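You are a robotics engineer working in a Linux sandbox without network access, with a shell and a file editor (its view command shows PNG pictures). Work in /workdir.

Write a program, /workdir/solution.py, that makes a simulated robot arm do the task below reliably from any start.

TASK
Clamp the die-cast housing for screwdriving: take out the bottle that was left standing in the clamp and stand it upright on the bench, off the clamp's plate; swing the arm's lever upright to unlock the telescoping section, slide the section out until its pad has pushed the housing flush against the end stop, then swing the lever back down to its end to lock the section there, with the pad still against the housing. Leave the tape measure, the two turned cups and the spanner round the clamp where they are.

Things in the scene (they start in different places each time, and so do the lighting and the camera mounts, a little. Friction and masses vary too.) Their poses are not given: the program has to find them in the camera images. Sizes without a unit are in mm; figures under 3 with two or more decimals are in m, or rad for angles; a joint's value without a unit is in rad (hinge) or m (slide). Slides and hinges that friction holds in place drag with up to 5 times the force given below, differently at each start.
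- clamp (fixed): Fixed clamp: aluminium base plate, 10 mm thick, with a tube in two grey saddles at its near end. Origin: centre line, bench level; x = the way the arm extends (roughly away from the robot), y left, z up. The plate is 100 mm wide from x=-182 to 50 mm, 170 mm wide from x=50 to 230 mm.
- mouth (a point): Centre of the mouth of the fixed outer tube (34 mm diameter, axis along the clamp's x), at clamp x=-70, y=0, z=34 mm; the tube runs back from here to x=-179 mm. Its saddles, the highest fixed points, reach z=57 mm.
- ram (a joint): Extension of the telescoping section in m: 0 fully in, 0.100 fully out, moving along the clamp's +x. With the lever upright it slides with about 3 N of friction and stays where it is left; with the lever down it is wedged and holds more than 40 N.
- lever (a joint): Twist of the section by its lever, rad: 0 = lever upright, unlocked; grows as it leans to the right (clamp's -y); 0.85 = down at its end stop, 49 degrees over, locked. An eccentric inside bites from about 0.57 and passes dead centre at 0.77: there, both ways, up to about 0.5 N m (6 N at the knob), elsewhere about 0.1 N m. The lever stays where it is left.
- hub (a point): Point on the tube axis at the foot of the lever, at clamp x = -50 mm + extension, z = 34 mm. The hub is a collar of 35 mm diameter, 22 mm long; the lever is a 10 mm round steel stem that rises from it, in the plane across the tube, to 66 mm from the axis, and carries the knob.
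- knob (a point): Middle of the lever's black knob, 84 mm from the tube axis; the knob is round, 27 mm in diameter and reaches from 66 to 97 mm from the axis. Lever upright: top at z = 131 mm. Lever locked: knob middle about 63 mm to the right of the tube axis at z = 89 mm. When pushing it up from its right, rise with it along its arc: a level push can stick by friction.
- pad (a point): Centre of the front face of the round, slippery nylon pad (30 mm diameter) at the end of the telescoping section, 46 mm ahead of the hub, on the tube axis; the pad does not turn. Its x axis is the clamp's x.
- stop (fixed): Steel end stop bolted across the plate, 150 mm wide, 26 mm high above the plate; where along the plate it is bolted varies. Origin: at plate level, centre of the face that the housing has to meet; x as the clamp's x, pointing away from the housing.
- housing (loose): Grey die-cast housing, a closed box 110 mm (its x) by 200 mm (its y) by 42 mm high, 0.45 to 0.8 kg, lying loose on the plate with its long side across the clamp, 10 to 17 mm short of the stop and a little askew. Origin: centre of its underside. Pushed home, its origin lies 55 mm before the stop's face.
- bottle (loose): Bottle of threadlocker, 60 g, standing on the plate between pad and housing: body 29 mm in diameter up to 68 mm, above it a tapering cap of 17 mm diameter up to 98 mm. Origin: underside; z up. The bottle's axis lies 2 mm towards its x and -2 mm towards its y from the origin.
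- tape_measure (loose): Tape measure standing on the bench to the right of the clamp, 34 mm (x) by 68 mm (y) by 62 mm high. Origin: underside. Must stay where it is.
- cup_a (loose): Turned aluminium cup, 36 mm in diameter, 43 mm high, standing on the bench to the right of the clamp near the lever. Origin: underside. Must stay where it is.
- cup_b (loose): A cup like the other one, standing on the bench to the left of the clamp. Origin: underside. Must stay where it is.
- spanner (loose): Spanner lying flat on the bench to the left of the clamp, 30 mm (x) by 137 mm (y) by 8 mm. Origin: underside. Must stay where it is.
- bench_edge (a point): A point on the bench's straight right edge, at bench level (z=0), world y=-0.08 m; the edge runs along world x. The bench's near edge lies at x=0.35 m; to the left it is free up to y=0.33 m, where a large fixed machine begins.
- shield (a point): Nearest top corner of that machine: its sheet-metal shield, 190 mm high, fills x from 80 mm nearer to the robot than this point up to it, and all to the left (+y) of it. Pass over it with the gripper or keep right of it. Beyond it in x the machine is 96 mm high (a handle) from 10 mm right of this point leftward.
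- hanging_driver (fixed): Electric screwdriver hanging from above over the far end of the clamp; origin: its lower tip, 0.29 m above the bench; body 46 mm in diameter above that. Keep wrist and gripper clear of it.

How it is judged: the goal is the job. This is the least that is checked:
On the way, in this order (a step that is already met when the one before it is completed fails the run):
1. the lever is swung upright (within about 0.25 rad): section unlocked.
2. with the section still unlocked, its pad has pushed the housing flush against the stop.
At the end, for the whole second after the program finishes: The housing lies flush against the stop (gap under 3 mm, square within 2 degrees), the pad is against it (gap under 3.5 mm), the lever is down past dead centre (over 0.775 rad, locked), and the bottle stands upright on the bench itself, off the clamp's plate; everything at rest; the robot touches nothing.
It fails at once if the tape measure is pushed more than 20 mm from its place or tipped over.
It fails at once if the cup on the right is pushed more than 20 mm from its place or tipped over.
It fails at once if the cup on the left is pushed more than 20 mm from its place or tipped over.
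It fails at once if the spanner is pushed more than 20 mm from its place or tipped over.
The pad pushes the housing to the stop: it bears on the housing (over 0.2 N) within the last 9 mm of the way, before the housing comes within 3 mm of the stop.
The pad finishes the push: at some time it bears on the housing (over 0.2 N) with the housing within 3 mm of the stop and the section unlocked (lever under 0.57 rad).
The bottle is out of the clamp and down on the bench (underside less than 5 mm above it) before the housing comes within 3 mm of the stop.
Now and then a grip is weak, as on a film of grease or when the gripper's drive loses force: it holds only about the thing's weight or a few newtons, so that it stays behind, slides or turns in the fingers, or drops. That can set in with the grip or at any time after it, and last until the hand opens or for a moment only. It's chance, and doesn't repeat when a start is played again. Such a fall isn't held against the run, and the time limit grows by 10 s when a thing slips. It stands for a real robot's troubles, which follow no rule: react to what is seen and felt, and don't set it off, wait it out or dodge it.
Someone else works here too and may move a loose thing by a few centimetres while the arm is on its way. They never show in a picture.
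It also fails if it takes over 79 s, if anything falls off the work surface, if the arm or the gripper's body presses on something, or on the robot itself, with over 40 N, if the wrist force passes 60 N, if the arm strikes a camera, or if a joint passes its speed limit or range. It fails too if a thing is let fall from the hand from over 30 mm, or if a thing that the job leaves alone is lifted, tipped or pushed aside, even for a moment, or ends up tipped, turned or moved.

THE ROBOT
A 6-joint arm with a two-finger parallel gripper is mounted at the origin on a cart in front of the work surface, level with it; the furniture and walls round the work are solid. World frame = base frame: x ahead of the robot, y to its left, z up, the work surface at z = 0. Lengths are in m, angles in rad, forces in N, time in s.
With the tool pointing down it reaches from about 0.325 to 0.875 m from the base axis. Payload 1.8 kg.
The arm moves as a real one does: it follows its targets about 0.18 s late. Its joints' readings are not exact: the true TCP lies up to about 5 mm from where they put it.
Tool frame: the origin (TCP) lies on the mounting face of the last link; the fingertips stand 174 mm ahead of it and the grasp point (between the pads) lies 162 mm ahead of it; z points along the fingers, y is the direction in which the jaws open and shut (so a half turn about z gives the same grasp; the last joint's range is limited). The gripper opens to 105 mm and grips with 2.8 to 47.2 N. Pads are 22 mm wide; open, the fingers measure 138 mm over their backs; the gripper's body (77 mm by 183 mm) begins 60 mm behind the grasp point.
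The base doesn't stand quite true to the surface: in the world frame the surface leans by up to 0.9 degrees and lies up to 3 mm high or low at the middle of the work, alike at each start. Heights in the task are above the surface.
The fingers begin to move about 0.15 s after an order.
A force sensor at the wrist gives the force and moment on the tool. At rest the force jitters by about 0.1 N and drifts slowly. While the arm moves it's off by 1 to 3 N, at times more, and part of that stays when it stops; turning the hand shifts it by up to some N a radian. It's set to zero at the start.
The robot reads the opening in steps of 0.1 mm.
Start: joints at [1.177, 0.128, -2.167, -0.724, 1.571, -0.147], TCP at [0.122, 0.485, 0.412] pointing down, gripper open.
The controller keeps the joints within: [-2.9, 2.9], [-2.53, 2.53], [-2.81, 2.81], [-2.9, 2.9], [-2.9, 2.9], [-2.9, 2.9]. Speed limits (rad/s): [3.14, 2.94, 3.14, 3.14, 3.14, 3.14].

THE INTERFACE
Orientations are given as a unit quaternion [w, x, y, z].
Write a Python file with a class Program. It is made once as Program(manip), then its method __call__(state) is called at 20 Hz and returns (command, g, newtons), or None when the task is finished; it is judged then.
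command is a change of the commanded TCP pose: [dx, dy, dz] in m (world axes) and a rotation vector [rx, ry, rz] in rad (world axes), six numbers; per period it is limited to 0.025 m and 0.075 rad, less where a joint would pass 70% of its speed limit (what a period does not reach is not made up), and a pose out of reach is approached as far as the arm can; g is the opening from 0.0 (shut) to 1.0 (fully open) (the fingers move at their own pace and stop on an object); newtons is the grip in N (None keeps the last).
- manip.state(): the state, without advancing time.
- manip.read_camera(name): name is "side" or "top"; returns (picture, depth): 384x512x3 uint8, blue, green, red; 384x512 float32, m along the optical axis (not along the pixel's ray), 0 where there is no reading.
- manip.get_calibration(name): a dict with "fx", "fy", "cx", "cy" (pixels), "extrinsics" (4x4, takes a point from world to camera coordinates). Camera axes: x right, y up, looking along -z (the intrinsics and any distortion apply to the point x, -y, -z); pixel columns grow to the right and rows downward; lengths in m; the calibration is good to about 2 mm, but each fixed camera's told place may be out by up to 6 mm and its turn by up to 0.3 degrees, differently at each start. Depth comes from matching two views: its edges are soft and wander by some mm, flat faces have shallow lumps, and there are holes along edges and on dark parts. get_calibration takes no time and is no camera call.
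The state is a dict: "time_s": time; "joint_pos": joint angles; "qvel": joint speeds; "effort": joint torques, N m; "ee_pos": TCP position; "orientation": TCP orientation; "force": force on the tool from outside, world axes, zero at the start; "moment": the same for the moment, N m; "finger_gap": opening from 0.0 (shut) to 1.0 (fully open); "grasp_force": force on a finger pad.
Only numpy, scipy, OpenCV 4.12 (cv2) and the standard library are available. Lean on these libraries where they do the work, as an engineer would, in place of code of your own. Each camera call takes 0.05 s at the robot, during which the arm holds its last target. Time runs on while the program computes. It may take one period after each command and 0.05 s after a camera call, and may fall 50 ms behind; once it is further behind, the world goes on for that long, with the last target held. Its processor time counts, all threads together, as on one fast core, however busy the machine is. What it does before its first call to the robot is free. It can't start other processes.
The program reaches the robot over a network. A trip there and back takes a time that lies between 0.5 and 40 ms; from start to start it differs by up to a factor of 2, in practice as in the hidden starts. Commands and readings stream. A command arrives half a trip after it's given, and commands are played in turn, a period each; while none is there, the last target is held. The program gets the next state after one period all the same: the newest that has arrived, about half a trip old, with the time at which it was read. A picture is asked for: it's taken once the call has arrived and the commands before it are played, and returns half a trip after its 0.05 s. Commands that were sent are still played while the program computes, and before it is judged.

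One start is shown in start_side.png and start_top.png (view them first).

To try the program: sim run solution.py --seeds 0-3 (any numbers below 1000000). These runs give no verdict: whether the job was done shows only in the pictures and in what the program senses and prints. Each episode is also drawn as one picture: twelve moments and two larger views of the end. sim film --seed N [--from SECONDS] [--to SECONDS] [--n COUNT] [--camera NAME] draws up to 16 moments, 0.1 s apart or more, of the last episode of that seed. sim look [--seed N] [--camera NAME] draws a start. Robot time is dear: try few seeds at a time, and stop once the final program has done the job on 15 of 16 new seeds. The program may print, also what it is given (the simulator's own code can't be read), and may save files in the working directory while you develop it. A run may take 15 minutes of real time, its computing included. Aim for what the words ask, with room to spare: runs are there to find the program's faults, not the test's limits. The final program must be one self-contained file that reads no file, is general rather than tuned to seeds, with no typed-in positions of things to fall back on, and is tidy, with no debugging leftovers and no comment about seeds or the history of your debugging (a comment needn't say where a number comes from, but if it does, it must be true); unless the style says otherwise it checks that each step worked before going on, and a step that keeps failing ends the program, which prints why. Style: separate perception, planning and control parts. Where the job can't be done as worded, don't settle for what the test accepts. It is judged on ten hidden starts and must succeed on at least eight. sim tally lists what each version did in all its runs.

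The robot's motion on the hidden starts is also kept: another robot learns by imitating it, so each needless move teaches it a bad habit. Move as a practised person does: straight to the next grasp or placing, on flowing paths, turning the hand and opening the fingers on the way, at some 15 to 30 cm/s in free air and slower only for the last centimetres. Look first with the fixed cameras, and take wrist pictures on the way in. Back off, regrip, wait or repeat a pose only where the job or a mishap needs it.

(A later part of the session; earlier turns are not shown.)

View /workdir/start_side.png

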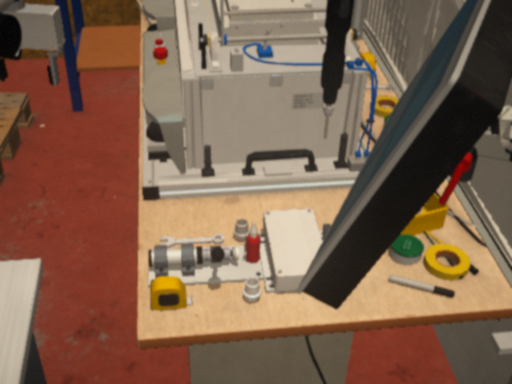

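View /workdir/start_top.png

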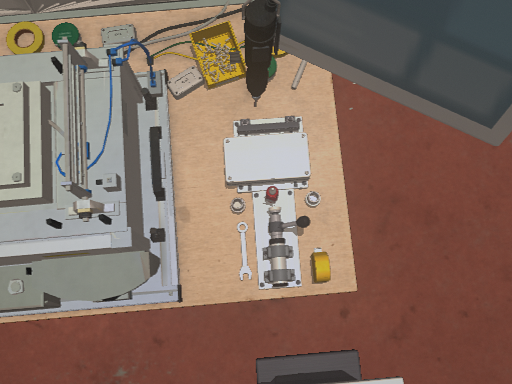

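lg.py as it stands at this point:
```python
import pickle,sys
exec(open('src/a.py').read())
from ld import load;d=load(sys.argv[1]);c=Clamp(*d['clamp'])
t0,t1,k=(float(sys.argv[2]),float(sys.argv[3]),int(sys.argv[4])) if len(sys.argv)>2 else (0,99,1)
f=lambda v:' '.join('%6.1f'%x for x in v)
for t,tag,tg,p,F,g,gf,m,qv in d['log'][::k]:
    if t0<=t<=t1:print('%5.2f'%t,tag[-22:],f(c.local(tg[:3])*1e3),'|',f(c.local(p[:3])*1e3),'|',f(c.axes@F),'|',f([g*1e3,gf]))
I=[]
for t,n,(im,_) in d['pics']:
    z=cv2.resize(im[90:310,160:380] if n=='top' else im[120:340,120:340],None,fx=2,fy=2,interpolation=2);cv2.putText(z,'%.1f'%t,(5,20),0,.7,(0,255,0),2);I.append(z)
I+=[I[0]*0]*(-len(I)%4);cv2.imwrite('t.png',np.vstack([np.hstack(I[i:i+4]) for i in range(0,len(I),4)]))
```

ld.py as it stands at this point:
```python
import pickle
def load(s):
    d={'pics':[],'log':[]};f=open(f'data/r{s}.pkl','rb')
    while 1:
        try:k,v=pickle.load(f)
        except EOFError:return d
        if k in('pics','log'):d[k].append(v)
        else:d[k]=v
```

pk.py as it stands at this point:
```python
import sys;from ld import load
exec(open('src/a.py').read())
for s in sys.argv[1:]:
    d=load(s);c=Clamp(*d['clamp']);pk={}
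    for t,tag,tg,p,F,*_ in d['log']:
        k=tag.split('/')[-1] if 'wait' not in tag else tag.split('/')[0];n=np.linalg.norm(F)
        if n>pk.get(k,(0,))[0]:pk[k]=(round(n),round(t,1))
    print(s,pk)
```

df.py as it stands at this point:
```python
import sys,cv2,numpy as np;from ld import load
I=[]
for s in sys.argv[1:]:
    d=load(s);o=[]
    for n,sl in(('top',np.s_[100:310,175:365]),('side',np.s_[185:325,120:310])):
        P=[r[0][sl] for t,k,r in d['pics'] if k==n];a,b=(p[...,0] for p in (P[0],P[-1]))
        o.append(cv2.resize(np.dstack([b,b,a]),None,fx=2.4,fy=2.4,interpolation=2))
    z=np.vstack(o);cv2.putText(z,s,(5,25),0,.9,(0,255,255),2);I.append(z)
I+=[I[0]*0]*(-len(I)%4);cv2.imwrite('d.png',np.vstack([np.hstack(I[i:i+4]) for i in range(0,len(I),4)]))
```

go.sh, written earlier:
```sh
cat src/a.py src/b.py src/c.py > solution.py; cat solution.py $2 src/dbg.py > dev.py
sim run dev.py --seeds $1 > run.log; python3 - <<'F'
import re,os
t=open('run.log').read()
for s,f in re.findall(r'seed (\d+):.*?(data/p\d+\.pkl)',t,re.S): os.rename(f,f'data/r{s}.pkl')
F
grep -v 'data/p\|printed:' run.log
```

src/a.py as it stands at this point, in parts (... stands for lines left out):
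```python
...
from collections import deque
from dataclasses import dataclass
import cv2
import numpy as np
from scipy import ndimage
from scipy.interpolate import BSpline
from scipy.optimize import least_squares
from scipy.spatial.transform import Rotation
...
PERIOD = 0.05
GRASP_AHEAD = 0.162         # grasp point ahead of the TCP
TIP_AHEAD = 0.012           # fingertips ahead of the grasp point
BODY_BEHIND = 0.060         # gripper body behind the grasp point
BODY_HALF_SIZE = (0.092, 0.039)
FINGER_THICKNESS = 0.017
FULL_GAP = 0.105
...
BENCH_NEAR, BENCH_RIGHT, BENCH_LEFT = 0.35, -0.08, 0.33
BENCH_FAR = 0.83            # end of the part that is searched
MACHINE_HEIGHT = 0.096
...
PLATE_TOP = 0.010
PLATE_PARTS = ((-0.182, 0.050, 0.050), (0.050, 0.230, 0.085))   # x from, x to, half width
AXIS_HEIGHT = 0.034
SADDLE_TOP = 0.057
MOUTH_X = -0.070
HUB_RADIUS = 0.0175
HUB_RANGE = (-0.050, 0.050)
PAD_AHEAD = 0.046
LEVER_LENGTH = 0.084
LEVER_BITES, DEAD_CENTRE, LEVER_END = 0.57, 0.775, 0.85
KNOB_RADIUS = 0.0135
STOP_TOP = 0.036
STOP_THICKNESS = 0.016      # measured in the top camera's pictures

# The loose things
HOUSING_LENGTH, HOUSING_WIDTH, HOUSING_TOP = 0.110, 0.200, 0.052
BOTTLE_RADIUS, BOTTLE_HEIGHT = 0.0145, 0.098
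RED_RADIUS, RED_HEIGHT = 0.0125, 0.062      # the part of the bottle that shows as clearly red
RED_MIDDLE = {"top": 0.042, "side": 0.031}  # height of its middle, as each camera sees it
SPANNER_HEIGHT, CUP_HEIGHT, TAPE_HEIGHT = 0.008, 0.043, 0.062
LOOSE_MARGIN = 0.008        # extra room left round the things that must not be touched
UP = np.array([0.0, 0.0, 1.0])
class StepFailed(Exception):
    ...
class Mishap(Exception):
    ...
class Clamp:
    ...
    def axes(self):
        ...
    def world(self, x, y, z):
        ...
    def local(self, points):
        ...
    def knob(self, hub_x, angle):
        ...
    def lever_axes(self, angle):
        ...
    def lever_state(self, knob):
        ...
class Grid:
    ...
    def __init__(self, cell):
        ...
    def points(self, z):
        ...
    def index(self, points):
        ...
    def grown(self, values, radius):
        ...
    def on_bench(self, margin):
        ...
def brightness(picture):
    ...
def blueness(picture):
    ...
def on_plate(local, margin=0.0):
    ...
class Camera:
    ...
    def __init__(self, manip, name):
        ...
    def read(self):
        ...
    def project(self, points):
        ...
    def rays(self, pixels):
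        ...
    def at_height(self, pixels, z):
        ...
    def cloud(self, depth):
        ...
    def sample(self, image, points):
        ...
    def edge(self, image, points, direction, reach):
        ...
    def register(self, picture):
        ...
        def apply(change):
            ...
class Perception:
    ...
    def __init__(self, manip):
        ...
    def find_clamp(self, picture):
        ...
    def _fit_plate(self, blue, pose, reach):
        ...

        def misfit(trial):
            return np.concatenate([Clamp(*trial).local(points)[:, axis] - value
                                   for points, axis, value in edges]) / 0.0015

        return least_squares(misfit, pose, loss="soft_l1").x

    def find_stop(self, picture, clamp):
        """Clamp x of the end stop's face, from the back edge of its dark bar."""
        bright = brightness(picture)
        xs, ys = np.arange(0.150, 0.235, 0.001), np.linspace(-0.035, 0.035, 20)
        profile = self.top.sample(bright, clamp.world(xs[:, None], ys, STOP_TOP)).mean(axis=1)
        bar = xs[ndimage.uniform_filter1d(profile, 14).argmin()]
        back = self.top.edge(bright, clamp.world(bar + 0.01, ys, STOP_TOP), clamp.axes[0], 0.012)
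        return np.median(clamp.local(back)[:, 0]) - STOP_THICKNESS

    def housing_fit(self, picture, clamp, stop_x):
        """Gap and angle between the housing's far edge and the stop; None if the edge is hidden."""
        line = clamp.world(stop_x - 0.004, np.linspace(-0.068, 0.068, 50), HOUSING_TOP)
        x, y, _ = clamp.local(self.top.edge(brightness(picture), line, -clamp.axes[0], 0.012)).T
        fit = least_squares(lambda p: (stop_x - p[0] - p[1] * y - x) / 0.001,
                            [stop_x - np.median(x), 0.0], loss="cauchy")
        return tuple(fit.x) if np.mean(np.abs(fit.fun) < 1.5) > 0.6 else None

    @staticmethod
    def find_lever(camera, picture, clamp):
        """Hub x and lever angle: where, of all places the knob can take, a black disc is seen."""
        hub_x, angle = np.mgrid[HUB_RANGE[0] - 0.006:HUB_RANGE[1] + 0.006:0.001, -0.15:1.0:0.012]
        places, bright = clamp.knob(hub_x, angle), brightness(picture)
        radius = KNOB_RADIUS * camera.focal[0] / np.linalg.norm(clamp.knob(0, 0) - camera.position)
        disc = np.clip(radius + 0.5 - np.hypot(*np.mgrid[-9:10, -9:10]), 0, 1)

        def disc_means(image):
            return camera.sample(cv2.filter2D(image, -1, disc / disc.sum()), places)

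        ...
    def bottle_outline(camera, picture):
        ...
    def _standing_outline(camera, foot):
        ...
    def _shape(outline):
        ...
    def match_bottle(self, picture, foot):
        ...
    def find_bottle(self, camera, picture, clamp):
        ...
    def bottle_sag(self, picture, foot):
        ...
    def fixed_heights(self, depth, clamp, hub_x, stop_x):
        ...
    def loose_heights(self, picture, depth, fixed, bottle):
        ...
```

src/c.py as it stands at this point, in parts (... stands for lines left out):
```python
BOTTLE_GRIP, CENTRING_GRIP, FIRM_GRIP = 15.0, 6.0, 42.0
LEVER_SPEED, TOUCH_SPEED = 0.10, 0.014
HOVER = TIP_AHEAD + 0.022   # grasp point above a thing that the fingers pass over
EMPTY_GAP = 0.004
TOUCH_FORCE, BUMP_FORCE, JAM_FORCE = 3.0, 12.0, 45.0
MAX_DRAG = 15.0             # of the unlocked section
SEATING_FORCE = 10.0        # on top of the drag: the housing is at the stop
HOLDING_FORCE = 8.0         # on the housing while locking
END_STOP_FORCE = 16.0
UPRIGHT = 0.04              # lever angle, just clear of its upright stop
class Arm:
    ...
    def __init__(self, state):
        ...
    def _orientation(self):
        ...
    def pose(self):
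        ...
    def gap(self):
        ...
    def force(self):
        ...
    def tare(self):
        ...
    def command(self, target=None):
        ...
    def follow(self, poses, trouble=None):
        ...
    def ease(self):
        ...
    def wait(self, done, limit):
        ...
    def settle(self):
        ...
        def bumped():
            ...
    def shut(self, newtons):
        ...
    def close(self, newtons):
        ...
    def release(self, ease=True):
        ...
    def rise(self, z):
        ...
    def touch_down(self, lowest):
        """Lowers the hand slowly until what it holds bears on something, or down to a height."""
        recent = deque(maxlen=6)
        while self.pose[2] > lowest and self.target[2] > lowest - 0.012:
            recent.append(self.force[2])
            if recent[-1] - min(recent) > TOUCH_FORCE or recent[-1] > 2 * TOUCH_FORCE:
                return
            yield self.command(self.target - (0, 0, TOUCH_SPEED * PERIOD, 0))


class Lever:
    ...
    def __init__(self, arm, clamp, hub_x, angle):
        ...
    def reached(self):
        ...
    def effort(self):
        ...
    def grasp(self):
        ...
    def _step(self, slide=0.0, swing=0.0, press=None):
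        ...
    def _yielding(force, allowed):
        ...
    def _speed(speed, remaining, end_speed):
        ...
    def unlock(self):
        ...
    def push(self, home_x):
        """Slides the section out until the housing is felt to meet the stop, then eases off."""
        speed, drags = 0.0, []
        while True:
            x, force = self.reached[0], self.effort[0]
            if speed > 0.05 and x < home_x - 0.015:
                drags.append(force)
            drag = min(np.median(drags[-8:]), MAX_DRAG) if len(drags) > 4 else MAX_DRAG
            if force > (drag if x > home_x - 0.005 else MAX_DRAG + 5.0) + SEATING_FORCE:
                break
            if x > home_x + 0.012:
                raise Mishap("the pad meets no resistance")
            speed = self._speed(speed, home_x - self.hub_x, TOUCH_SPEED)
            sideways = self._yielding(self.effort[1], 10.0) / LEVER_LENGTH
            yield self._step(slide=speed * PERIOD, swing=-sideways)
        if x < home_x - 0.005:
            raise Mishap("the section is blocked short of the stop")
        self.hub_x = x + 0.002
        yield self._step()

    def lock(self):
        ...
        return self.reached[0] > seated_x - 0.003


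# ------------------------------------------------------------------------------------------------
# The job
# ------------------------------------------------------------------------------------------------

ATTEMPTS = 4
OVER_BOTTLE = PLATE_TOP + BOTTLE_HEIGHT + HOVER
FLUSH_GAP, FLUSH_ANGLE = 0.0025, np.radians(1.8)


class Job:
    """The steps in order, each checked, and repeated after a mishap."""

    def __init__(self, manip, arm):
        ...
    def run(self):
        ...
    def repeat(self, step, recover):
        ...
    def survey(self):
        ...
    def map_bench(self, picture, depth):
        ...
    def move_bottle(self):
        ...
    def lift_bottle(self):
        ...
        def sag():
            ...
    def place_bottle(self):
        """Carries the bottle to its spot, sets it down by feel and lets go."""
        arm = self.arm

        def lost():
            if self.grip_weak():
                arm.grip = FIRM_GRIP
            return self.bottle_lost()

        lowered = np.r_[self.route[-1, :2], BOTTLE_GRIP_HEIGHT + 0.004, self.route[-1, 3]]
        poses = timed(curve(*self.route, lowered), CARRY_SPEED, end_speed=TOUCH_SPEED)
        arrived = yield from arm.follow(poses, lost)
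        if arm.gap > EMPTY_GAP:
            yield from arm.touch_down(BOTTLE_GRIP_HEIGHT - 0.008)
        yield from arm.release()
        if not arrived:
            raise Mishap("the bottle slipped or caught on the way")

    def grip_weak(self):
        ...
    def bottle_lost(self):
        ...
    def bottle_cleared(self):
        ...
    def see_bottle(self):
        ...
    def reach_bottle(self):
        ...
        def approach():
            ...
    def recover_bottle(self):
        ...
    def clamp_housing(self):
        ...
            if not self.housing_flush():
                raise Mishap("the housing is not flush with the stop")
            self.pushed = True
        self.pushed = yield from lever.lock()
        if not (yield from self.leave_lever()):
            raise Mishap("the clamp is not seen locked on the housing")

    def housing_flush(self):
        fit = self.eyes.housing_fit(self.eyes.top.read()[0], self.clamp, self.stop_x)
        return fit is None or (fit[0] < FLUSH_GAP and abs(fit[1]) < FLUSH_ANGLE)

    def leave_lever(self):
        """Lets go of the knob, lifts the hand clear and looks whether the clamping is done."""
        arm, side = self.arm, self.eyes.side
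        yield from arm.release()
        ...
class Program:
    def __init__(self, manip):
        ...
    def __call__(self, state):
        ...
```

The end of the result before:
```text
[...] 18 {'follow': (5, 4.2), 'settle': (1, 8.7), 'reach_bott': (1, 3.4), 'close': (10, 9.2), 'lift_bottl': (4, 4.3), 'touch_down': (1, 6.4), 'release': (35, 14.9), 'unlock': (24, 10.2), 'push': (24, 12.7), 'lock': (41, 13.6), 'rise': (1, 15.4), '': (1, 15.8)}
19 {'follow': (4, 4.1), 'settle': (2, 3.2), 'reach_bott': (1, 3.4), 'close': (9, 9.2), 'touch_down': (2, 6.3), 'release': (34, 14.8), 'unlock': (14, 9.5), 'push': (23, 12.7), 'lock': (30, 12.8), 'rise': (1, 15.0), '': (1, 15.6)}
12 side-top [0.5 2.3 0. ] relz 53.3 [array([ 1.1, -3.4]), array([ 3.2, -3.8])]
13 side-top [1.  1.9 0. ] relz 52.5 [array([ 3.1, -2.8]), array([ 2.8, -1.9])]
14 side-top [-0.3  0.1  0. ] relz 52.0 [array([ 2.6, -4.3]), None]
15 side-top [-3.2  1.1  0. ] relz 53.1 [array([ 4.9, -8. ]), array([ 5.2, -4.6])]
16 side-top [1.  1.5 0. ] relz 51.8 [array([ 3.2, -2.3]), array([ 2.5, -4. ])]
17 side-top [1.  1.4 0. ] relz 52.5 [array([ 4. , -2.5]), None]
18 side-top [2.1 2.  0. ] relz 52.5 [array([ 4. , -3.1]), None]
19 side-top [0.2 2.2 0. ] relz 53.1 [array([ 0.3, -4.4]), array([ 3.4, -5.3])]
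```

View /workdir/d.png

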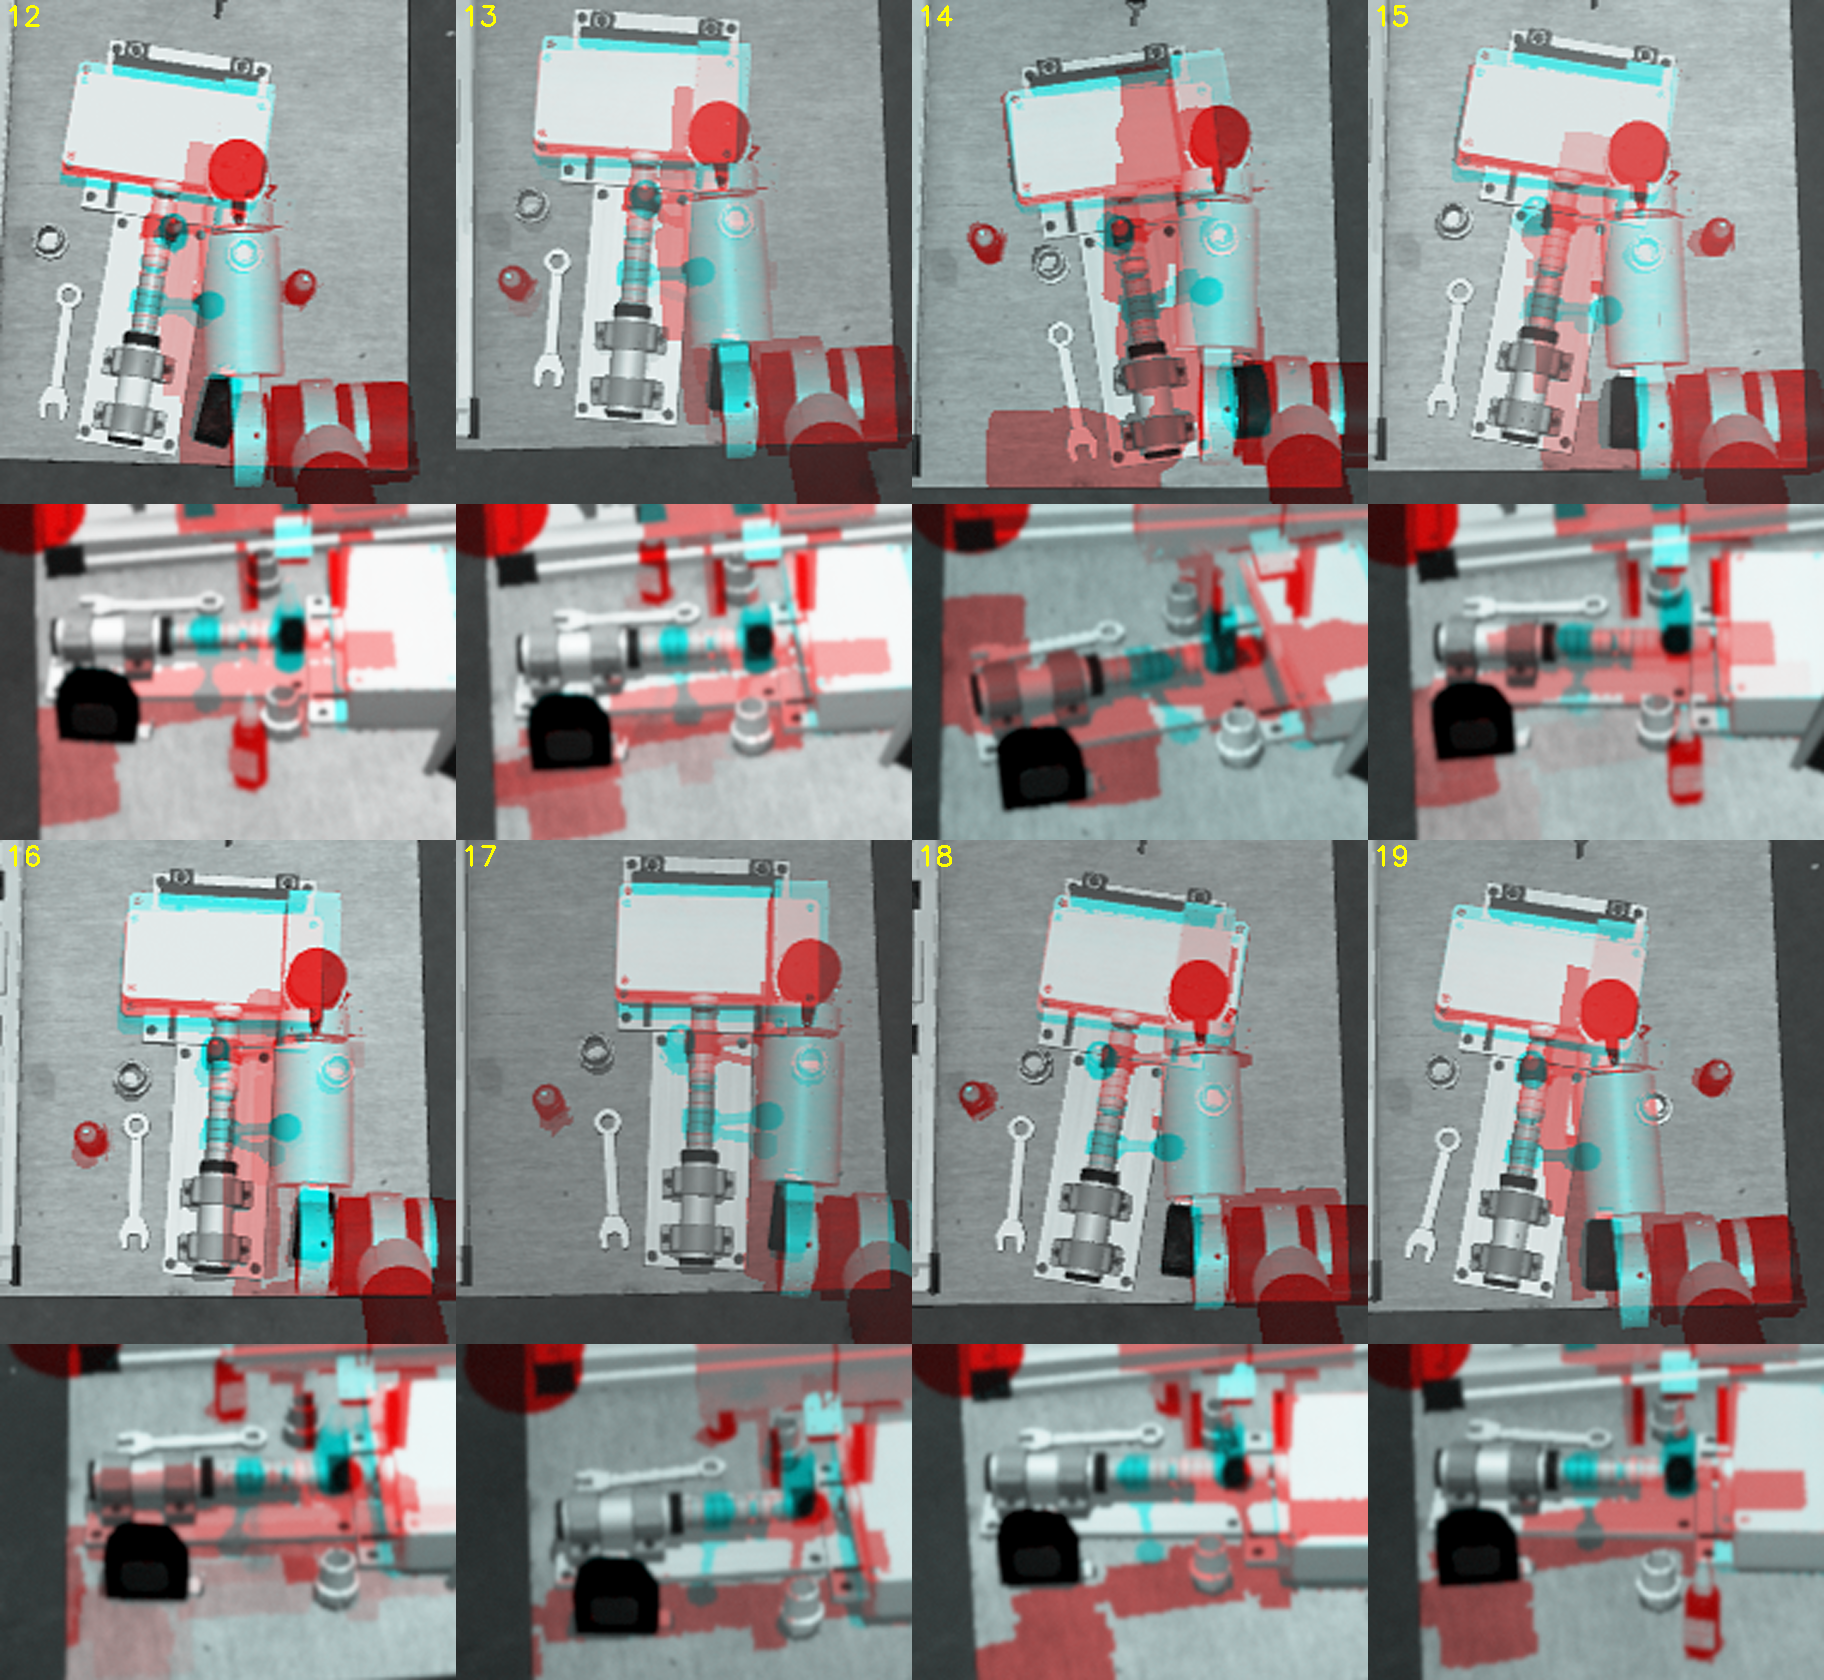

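```bash
cd /workdir; python3 lg.py 18 12.6 14.1 2 | tr -s ' '
cat > off4.py <<'E'
exec(open('off.py').read().split('O=[]')[0]);from ld import load
B=open('src/b.py').read();D=[]
for s in range(20):
    d=load(s);p=Perception(M(d));T=[r for t,k,r in d['pics'] if k=='top']
    p.top.register(T[0][0]);c=p.find_clamp(T[0][0]);st=p.find_stop(T[0][0],c);l=p.find_lever(p.top,T[0][0],c);b=p.find_bottle(p.top,T[0][0],c)
    F=p.fixed_heights(T[0][1],c,l[0],st);H=np.maximum(F,p.loose_heights(*T[0],F,b))
    if s>11:H=np.maximum(F,p.loose_heights(*T[1],F,b))
    D.append((p.grid,H,c,plan_grasp(p.grid,H,c,b)))
for v in(B,B.replace('[:160]','[:400]')):
    exec(v);print([tuple((d[2].local(plan_carry(*d)[-1,:3])*1e3).round().astype(int).tolist()) for d in D])
E
python3 off4.py
sed -i 's/< 1.5) > 0.6 else/< 1.5) > 0.45 else/' src/a.py
cat > src/inj.py <<'E'

_Q=Program
class Program(_Q):
    todo=None;weak=False;n=0
    def __call__(s,st):
        if s.todo is None:s.todo=list(FAULTS)
        r=super().__call__(st)
        if r is None:return r
        g=s.steps;names=[]
        while g is not None and hasattr(g,'gi_code'): names.append(g.gi_code.co_name);g=g.gi_yieldfrom
        if r[1]>0:s.weak=False
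        if s.todo and s.todo[0][0] in names and not s.weak:
            s.n+=1
            if s.n>s.todo[0][1]:s.weak=s.todo.pop(0)[2];s.n=0;s.k=0;print('INJECT',names,st['time_s'])
        if s.weak=='drop':
            s.k+=1
            return (r[0],.30,r[2]) if s.k<4 else r
        return (r[0],r[1],2.8) if s.weak else r
E
(cat src/inj.py; cat <<'E'
FAULTS=[('unlock',3,1),('push',8,1),('lock',12,1)]
_s=Job.survey
def _v(s):_s(s);s.bottle=s.bottle+(0,.025,0)
Job.survey=_v
E
) > src/i1.py; (cat src/inj.py; echo "FAULTS=[('place_bottle',16,'drop')]") > src/i2.py
bash go.sh 20 src/i1.py; bash go.sh 17,19 src/i2.py; python3 pk.py 20; python3 df.py 20 17 19
```

View /workdir/d.png

```text
12.68 clamp_hous/push 48.5 -2.7 121.8 | 46.5 -3.0 117.2 | -22.9 -4.9 4.1 | 25.4 42.0
12.85 clamp_hous/lock 47.8 -3.7 122.0 | 46.9 -2.6 117.1 | -28.7 -5.0 9.1 | 25.4 42.0
12.95 clamp_hous/lock 47.4 -6.7 122.3 | 46.5 -2.7 117.0 | -20.5 -1.9 13.5 | 25.4 42.0
13.05 clamp_hous/lock 47.4 -11.7 121.9 | 45.7 -3.1 117.2 | -7.3 -0.6 1.9 | 25.4 42.0
13.15 clamp_hous/lock 47.5 -18.4 120.6 | 45.3 -4.6 117.3 | 0.9 1.0 -7.2 | 25.4 42.0
13.25 clamp_hous/lock 47.8 -26.6 117.8 | 45.0 -9.0 117.1 | 6.4 4.1 -17.5 | 25.4 42.0
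13.35 clamp_hous/lock 48.4 -35.6 113.2 | 44.9 -15.0 116.3 | 8.5 7.4 -21.9 | 25.4 42.0
13.45 clamp_hous/lock 48.9 -43.6 107.9 | 44.9 -21.6 114.9 | 7.2 11.3 -23.4 | 25.4 42.0
13.55 clamp_hous/lock 49.5 -45.8 105.3 | 44.6 -28.7 113.1 | 11.3 17.4 -35.3 | 25.4 42.0
13.65 clamp_hous/lock 49.8 -49.4 101.6 | 45.1 -35.3 110.2 | 1.9 15.0 -21.8 | 25.4 42.0
13.75 clamp_hous/lock 49.8 -54.8 96.6 | 45.8 -39.8 107.6 | -11.8 8.1 -5.4 | 25.4 42.0
13.85 clamp_hous/lock 49.6 -58.8 92.8 | 46.3 -44.0 104.9 | -20.4 2.7 4.2 | 25.4 42.0
13.95 clamp_hous/lock 49.1 -61.2 90.5 | 46.6 -49.3 101.1 | -25.3 -1.8 10.4 | 25.4 42.0
14.05 clamp_hous/lock 48.6 -62.5 89.5 | 46.6 -54.3 97.0 | -24.7 -3.8 10.7 | 25.4 42.0
[(-24, 139, 80), (-52, 126, 80), (-70, 137, 80), (-46, 137, 80), (-49, 136, 80), (-58, 125, 80), (-42, 139, 80), (55, -171, 109), (-11, -169, 109), (-50, 138, 80), (-61, 132, 80), (-61, 134, 80), (-3, -143, 109), (-61, 118, 80), (45, 143, 109), (46, -147, 109), (-60, 130, 80), (-32, 150, 80), (-22, 137, 80), (55, -171, 109)]
[(-24, 139, 80), (-52, 126, 80), (-70, 137, 80), (-46, 137, 80), (-49, 136, 80), (-58, 125, 80), (-42, 139, 80), (55, -171, 109), (-11, -169, 109), (-50, 138, 80), (-61, 132, 80), (-61, 134, 80), (-3, -143, 109), (-61, 118, 80), (45, 143, 109), (46, -147, 109), (-60, 130, 80), (-32, 150, 80), (-22, 137, 80), (55, -171, 109)]
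seed 20: ran (23.11 s, 0.1 s of it while the program computed)
  peaks : {'wrist_N': 38.95, 'joint_speed': 0.34}
    _stop 195.4 lever [-45.3 792.7] lever [-45.8 830. ] e_sag 0.4 e_sag -0.3 INJECT ['run', 'repeat', 'clamp_housing', 'unlock'] 9.6833
    At 11.1 s the knob slipped in the fingers.
    lever [-35.4  43.4] INJECT ['run', 'repeat', 'clamp_housing', 'push'] 13.7417
    At 13.8 s the knob slipped in the fingers.
    lever [-22.5  32.7] g_fit [2.8 5.4] At 17.8 s the housing is not flush with the stop.
    lever [37.6 12.9] g_fit [3.  2.6] At 20.7 s the housing is not flush with the stop.
    lever [37.6 12.9] Stopped: no success in 4 attempts; in the last, the housing is not flush with the stop.
1 run
seed 17: ran (17.37 s, 0.07 s of it while the program computed)
  peaks : {'wrist_N': 42.74, 'joint_speed': 0.35}
    _stop 190.8 lever [-41.1 781.6] lever [-40.7 820.7] e_sag -0.1 e_sag -1.6 INJECT ['run', 'repeat', 'move_bottle', 'place_bottle', 'follow'] 5.2083
    At 6.3 s the bottle slipped or caught on the way.
    g_fit [0.1 7.6] lever [ 35. 834.] g_fit [0.5 5.6] Done: the housing is clamped and the bottle stands on the bench.
seed 19: ran (13.61 s, 0.14 s of it while the program computed)
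  peaks : {'wrist_N': 3.65, 'joint_speed': 0.5}
    _stop 191.4 lever [-46.  801.3] lever [-43.8 848. ] e_sag 0.4 e_sag 1.2 INJECT ['run', 'repeat', 'move_bottle', 'place_bottle', 'follow'] 5.3417
    At 11.2 s the bottle slipped or caught on the way.
    Stopped: the bottle has fallen over or is out of sight.
2 run
20 {'follow': (4, 7.8), 'settle': (1, 15.6), 'reach_bott': (1, 3.8), 'close': (17, 20.0), 'lift_bottl': (3, 4.6), 'touch_down': (2, 6.8), 'release': (39, 20.7), 'unlock': (15, 13.3), 'push': (37, 20.6), 'rise': (1, 21.4), '': (0, 21.8)}
```

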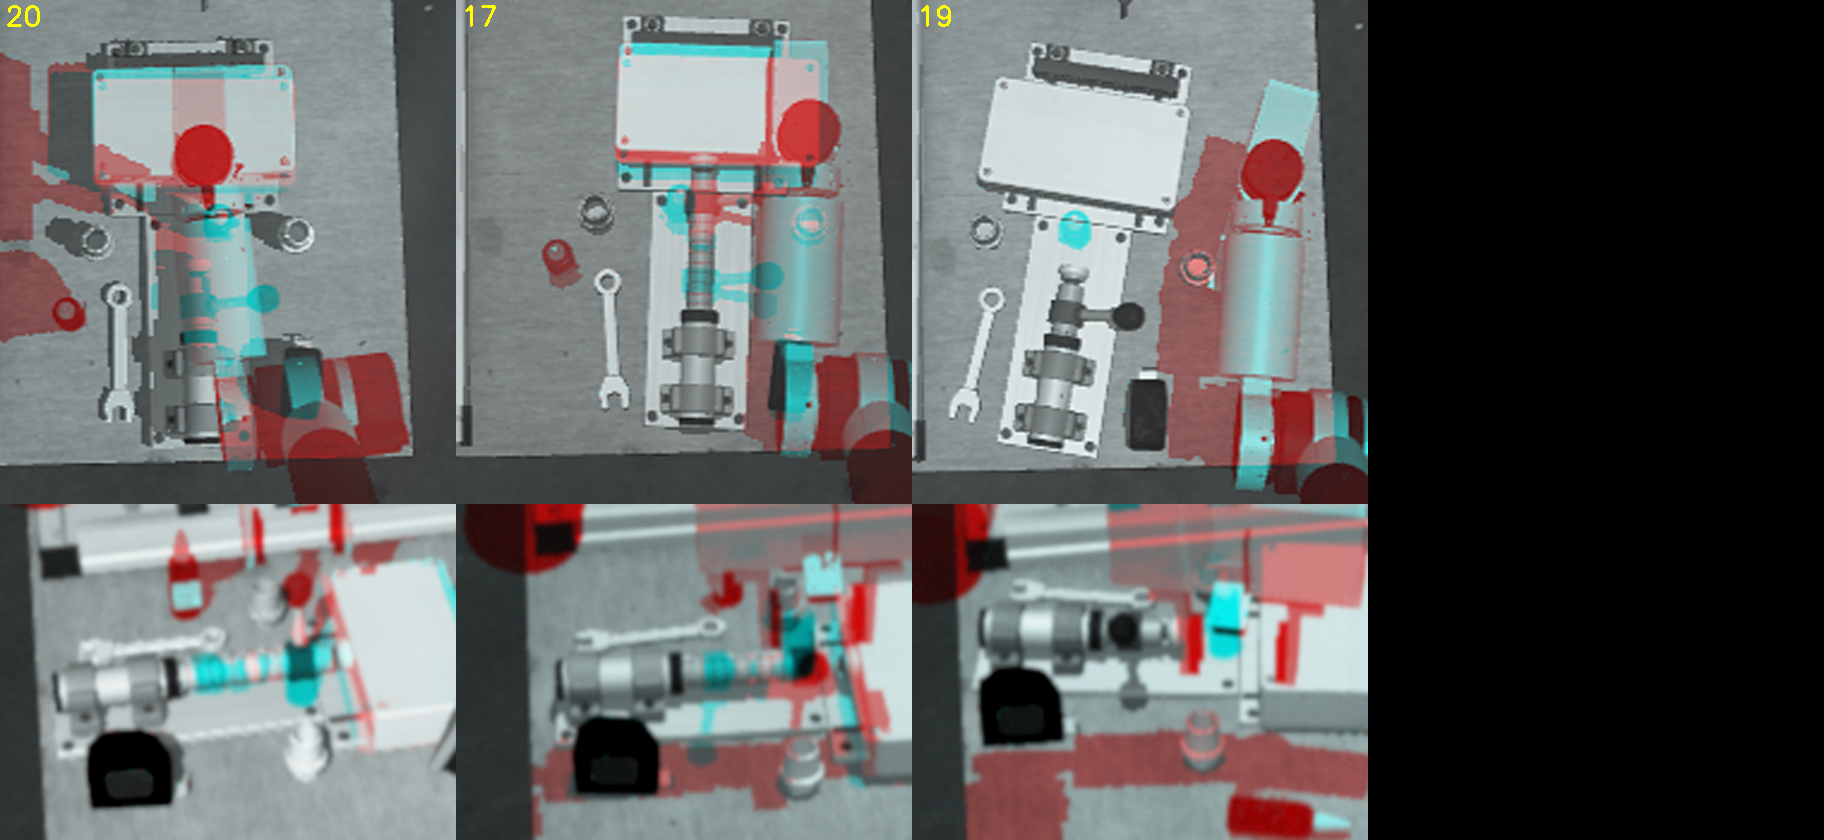

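```bash
cd /workdir; cat > off5.py <<'E'
exec(open('off.py').read().split('O=[]')[0]);from ld import load
for s in range(21):
    d=load(s);p=Perception(M(d));T=[r for t,k,r in d['pics'] if k=='top']
    p.top.register(T[0][0]);c=p.find_clamp(T[0][0]);st=p.find_stop(T[0][0],c);f=p.housing_fit(T[-1][0],c,st)
    true=st-(f[0] if f and s!=19 else 0)
    xs=true+np.arange(0,.028,.002);pr=p.top.sample(brightness(T[0][0]),c.world(xs[:,None],np.linspace(-.035,.035,20),STOP_TOP)).mean(1)
    w=[(round(l[0],1),round(l[6])) for l in d['log'] if ('place' in l[1] and l[6]<13) or (l[1].split('/')[-1] in('lock','push','unlock') and l[6]<35)]
    print(s,f and round(f[0]*1e3,1),pr.round().astype(int),w[:3])
E
python3 off5.py
```

```text
0 0.4 [ 79  79  88  87  86  84  82  82 131 209 222 221 201 191] []
1 0.5 [ 73  81  90  91  90  89  86  88 123 179 190 189 188 188] []
2 0.6 [ 72  83  93  92  92  91  88  88 124 190 206 205 206 197] []
3 0.8 [ 71  79  89  87  85  84  81  81 117 192 205 203 202 202] []
4 0.0 [ 71  89 101 100  98  98  94  96 152 221 227 226 227 214] []
5 0.3 [ 63  83  97  96  95  93  91  92 139 214 228 225 224 224] []
6 0.6 [ 90  96 104 103 102 101 100 101 132 190 205 190 188 196] []
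7 0.3 [ 57  74  88  87  85  83  79  79 125 197 209 207 207 208] []
8 0.3 [ 78  87  98  96  93  91  89  93 145 223 238 231 208 212] []
9 0.4 [ 71  80  95  95  94  92  90  93 147 215 226 226 217 207] []
10 0.3 [ 89  93  99  99  98  97  94  94 141 214 224 222 222 220] []
11 0.3 [ 71  76  86  86  86  85  82  87 129 185 194 193 193 193] []
12 0.0 [ 71  87 100  99  98  96  92  96 154 220 228 226 226 227] []
13 0.4 [ 94  96 103 103 102 101  99  96 136 209 221 219 218 217] []
14 0.6 [ 87  79  80  79  78  77  75  75 112 179 197 196 196 183] []
15 -0.0 [ 87 105 116 114 113 112 110 112 157 215 221 220 221 214] []
16 0.2 [ 73  82  93  92  91  91  89  88 137 209 224 222 224 211] []
17 0.5 [ 82  85  92  92  91  91  89  87 126 190 200 199 198 198] [(5.4, 0), (5.5, 0), (5.5, 0)]
18 0.6 [ 73  76  82  82  81  80  77  79 115 180 194 179 185 196] []
19 10.6 [ 77  84  89  88  87  86  84  86 137 204 211 210 209 209] [(5.5, 0), (5.6, 0), (5.6, 0)]
20 3.0 [ 99  82  77  78  78  77  76  76  77  98 156 174 174 174] [(9.7, 3), (9.8, 3), (9.8, 3)]
```

```bash
cd /workdir; cat > off6.py <<'E'
exec(open('off.py').read().split('O=[]')[0]);from ld import load
O=[]
for s in (20,0,6,14,11,15):
    d=load(s);p=Perception(M(d));T=[r for t,k,r in d['pics'] if k=='top']
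    p.top.register(T[0][0]);c=p.find_clamp(T[0][0]);st=p.find_stop(T[0][0],c);st-=p.housing_fit(T[-1][0],c,st)[0]
    O.append(np.hstack([p.top.sample(T[i][0],c.world(st+np.arange(.05,-.02,-.00025)[:,None],np.arange(.11,-.11,-.00025),STOP_TOP)) for i in(0,-1)]))
cv2.imwrite('o.png',np.vstack(O))
E
python3 off6.py
```

View /workdir/o.png

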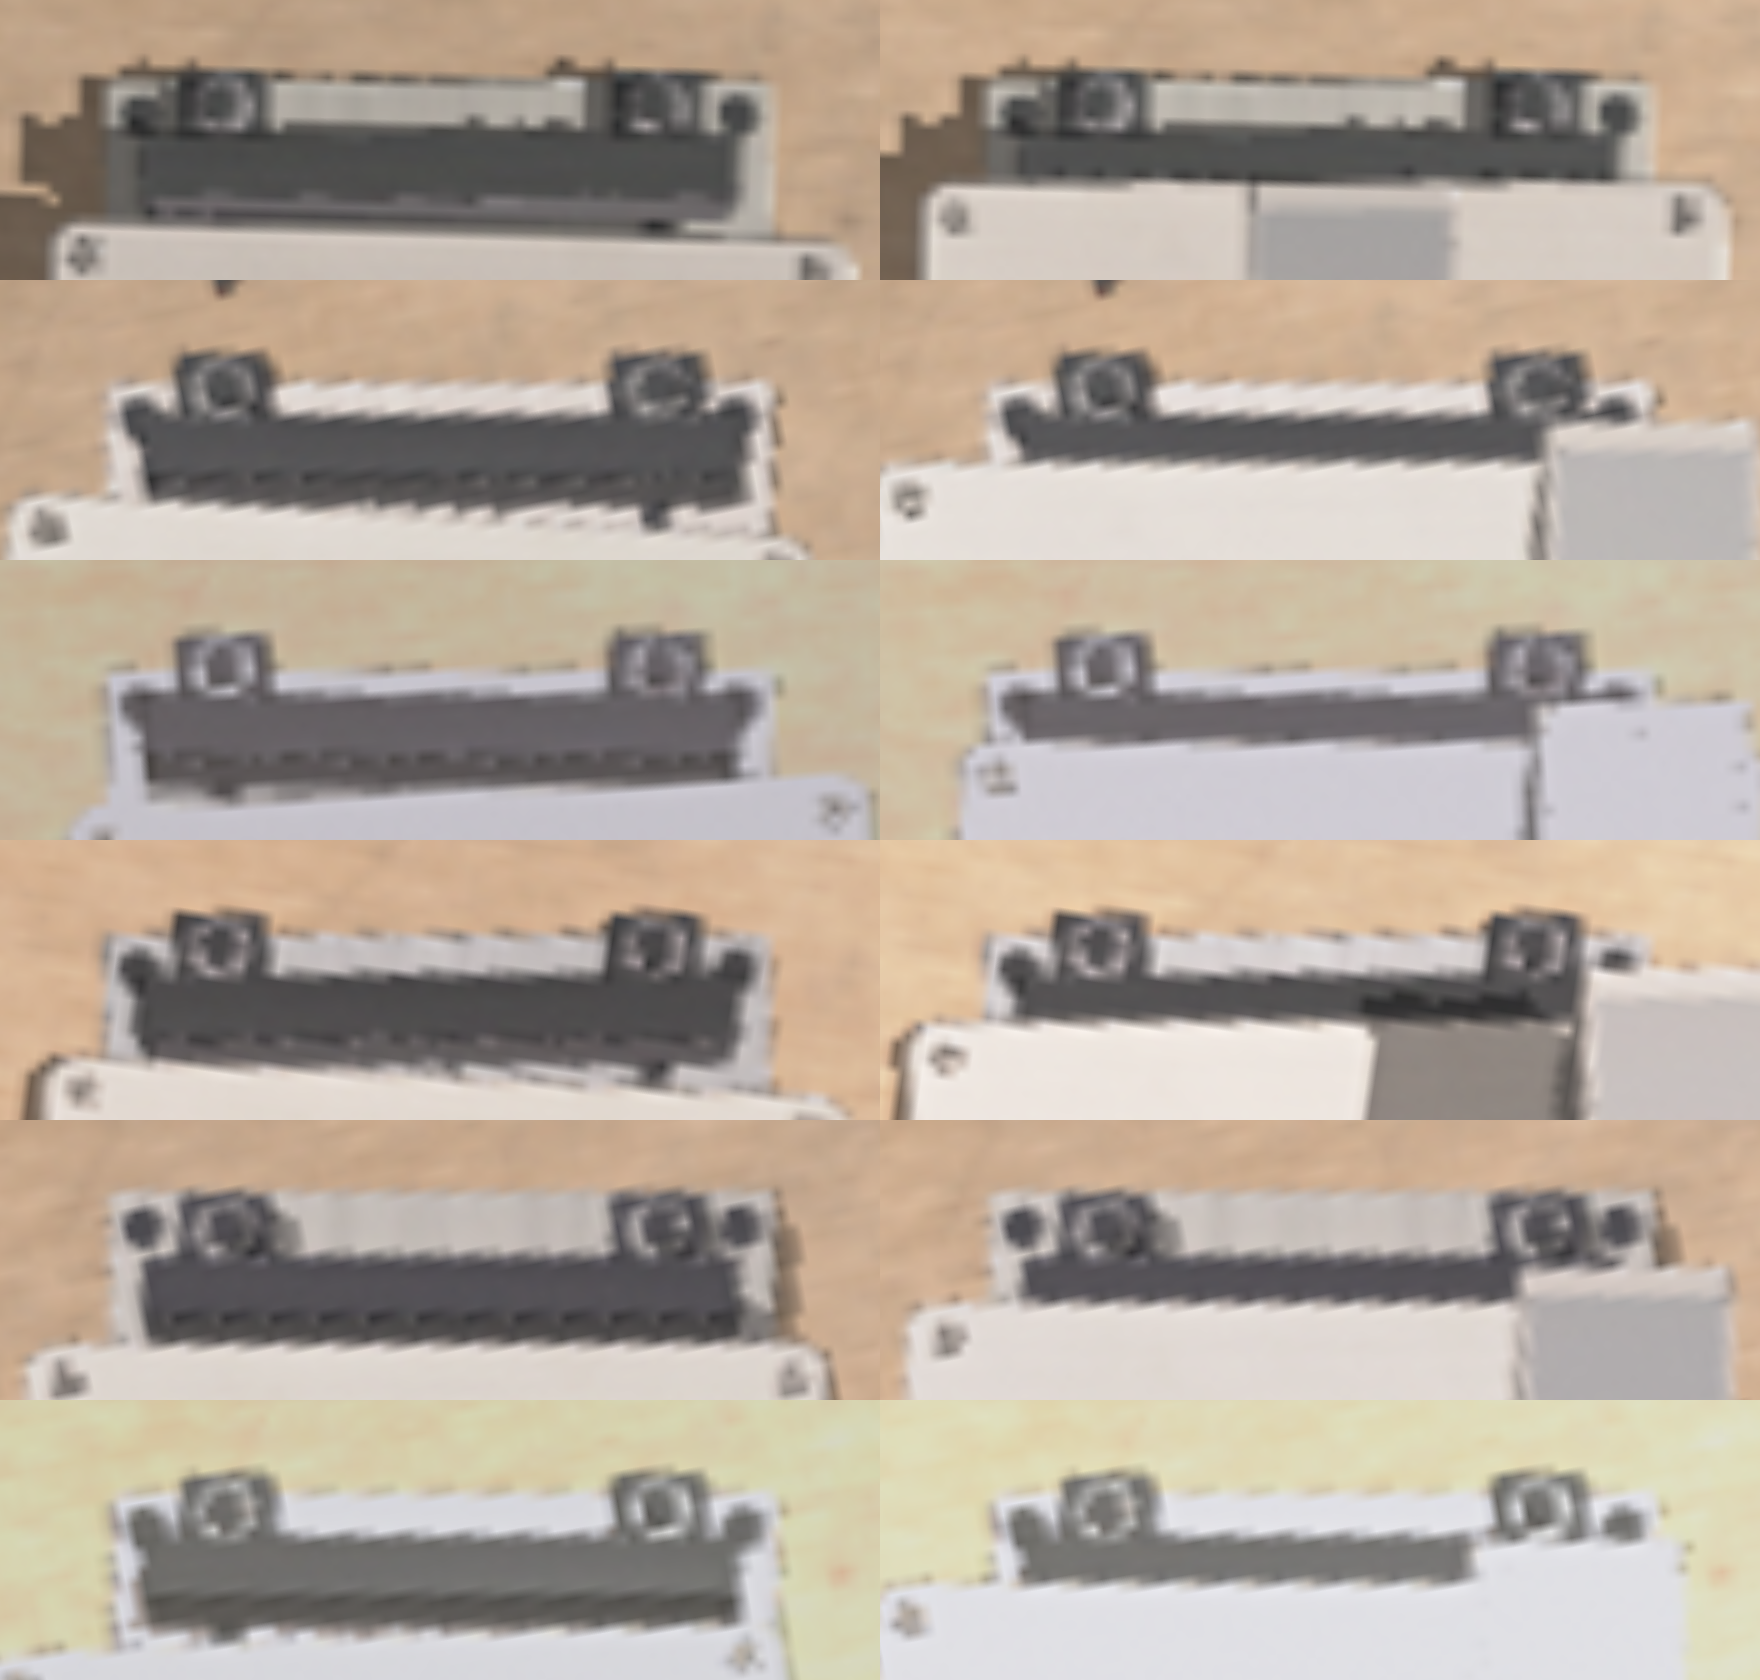

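```bash
cd /workdir; python3 - <<'E'
def sub(s,a,b):
    assert s.count(a)==1,(s.count(a),a);return s.replace(a,b)
def span(s,a,b,new):
    i=s.index(a);j=s.index(b,i);return s[:i]+new+s[j:]
s=open('src/a.py').read()
s=span(s,"STOP_THICKNESS =","\n\n","STOP_BOLTS = (0.0285, 0.055, 0.020)     # behind the stop's face, to either side, height\nBOLT_RIM = 0.0065")
s=span(s,"    def find_stop","    def housing_fit",'''    def find_stop(self, picture, clamp):
        """Clamp x of the end stop's face.

        The dark bar gives it only roughly, as its shadow can be just as dark; the bright rims of
        its two bolts give it exactly.
        """
        bright = np.log(brightness(picture) + 10.0)
        xs, ys = np.arange(0.150, 0.225, 0.001), np.linspace(-0.035, 0.035, 20)
        profile = self.top.sample(bright, clamp.world(xs[:, None], ys, STOP_TOP)).mean(axis=1)
        bar = xs[ndimage.uniform_filter1d(profile, 20).argmin()]

        faces, turn = bar + np.arange(-0.016, 0.008, 0.0002), np.linspace(0, 2 * np.pi, 25)[1:]
        behind, aside, z = STOP_BOLTS

        def ring(radius):
            x = faces[:, None] + behind + radius * np.cos(turn)
            return np.hstack([self.top.sample(bright, clamp.world(x, y + radius * np.sin(turn), z))
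                              for y in (-aside, aside)])

        contrast = ring(BOLT_RIM) - np.maximum(ring(BOLT_RIM - 0.003), ring(BOLT_RIM + 0.003))
        return faces[ndimage.gaussian_filter1d(contrast.mean(axis=1), 3.0).argmax()]

''')
open('src/a.py','w').write(s)
s=open('src/c.py').read()
s=sub(s,"while self.pose[2] > lowest and self.target[2] > lowest - 0.012:","while self.gap > EMPTY_GAP and self.pose[2] > lowest and self.target[2] > lowest - 0.012:")
s=sub(s,'''        if arm.gap > EMPTY_GAP:
            yield from arm.touch_down''','''        yield from arm.touch_down''')
s=sub(s,"        self.hub_x = x + 0.002\n","        self.hub_x, self.give = x + 0.002, 0.0\n")
s=sub(s,"ATTEMPTS = 4","ATTEMPTS = 5");s=sub(s,"0.0025, np.radians(1.8)","0.003, np.radians(1.8)")
s=sub(s,"    def housing_flush(self):\n",'    def housing_flush(self):\n        """Confirms by sight what the push has felt, unless the hand hides the housing\'s edge."""\n')
open('src/c.py','w').write(s)
E
python3 off5.py | cut -d' ' -f1,2 | tr '\n' ';'; python3 lg.py 20 2.4 4.0 2 | tr -s ' '; python3 lg.py 20 9.4 11.4 3 | tr -s ' '; python3 pk.py 17
```

```text
0 -0.9;1 -1.3;2 -0.8;3 -1.2;4 -1.2;5 -0.8;6 -0.8;7 -0.9;8 -0.7;9 -1.8;10 -0.9;11 -1.1;12 -1.1;13 -0.9;14 -0.5;15 -1.1;16 -1.2;17 -1.3;18 -1.0;19 9.4;20 -0.0; 2.42 reach_bott/follow 31.5 6.0 162.1 | -19.2 45.0 186.7 | 1.2 0.1 0.1 | 58.0 0.0
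 2.52 reach_bott/follow 35.8 2.6 138.8 | 2.3 28.5 179.6 | 1.1 -0.4 -0.0 | 58.0 0.0
 2.68 reach_bott/follow 35.8 2.2 144.0 | 28.0 8.0 157.1 | 0.4 -0.2 -0.2 | 58.0 0.0
 2.78 reach_bott/follow 35.7 -4.9 153.2 | 30.4 3.9 143.3 | -0.2 0.2 -2.1 | 58.0 0.0
 2.88 reach_bott/follow 35.6 -20.5 146.1 | 33.3 2.4 143.8 | -0.2 1.0 -1.4 | 58.0 0.0
 2.98 reach_bott/follow 35.5 -22.3 123.5 | 36.4 -3.6 149.7 | -0.6 0.7 -0.4 | 58.0 0.0
 3.08 reach_bott/follow 35.5 -22.3 104.2 | 39.9 -13.9 151.6 | 0.2 -0.4 0.9 | 58.0 0.0
 3.18 reach_bott/follow 35.5 -22.3 88.3 | 43.0 -19.7 142.3 | -0.1 0.3 0.4 | 58.0 0.0
 3.28 reach_bott/follow 35.5 -22.3 76.0 | 42.2 -21.7 122.0 | -0.3 0.2 -0.8 | 58.0 0.0
 3.38 reach_bott/follow 35.5 -22.3 67.2 | 41.3 -22.3 103.2 | -0.6 0.6 -0.9 | 58.0 0.0
 3.48 reach_bott/follow 35.5 -22.3 61.8 | 41.1 -22.4 89.0 | -0.2 0.2 -0.9 | 58.0 0.0
 3.58 reach_bott/follow 35.5 -22.3 60.0 | 40.6 -22.4 78.4 | -0.0 0.0 -0.6 | 58.0 0.0
 3.68 settle/wait 35.5 -22.3 60.0 | 38.8 -22.5 69.5 | -0.2 0.4 -0.9 | 58.0 0.0
 3.78 move_bottl/reach_bott 35.5 -22.3 60.0 | 37.4 -22.6 64.3 | -0.3 0.4 -0.5 | 58.0 0.0
 3.95 close/wait 35.5 -22.3 60.0 | 37.0 -22.6 62.6 | -0.5 0.1 -0.3 | 57.8 0.0
 9.53 clamp_hous/unlock -45.9 -62.7 90.7 | -45.9 -62.9 90.3 | -6.9 -4.9 5.6 | 25.4 42.0
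 9.68 clamp_hous/unlock -45.9 -60.1 93.7 | -45.9 -62.9 90.3 | -6.9 -3.9 4.8 | 25.4 42.0
 9.83 clamp_hous/unlock -45.9 -54.3 99.1 | -45.9 -62.9 90.3 | -5.0 -2.3 1.2 | 26.6 2.8
 9.98 clamp_hous/unlock -45.9 -44.8 106.1 | -47.1 -61.0 92.8 | 5.3 1.2 -3.7 | 27.3 2.8
10.13 clamp_hous/unlock -45.9 -31.6 112.9 | -48.3 -53.0 100.1 | 5.3 -0.9 -1.9 | 29.8 2.8
10.28 clamp_hous/unlock -45.9 -18.4 117.0 | -47.7 -42.0 107.6 | 5.7 -2.0 -0.1 | 28.5 2.8
10.43 clamp_hous/unlock -45.9 -8.9 118.6 | -47.1 -29.1 113.6 | 5.5 -1.8 1.0 | 27.6 2.8
10.58 clamp_hous/unlock -45.9 -3.6 119.0 | -46.9 -17.8 116.8 | 5.7 -2.1 2.0 | 27.1 2.8
10.73 clamp_hous/push -44.6 -2.9 119.0 | -46.7 -10.1 118.0 | 5.7 -1.8 2.5 | 26.8 2.8
10.88 clamp_hous/push -39.4 -2.9 119.0 | -46.5 -6.8 118.3 | 3.3 -1.6 2.2 | 26.5 2.8
11.03 clamp_hous/push -30.2 -2.9 119.0 | -44.7 -4.9 118.5 | -5.7 -1.5 -1.8 | 28.5 2.8
11.18 release/wait -38.3 -4.0 119.7 | -38.8 -3.8 119.6 | -10.3 -1.3 -3.0 | 25.4 42.0
11.33 release/wait -38.3 -4.0 119.7 | -36.4 -3.6 119.6 | -1.2 -0.4 -1.0 | 28.5 0.3
17 {'follow': (20, 6.0), 'settle': (1, 8.8), 'reach_bott': (1, 3.5), 'close': (5, 9.3), 'lift_bottl': (4, 4.3), 'release': (48, 6.1), 'rise': (2, 6.9), 'unlock': (12, 9.8), 'push': (26, 12.6), 'lock': (35, 12.8), '': (1, 15.8)}
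```

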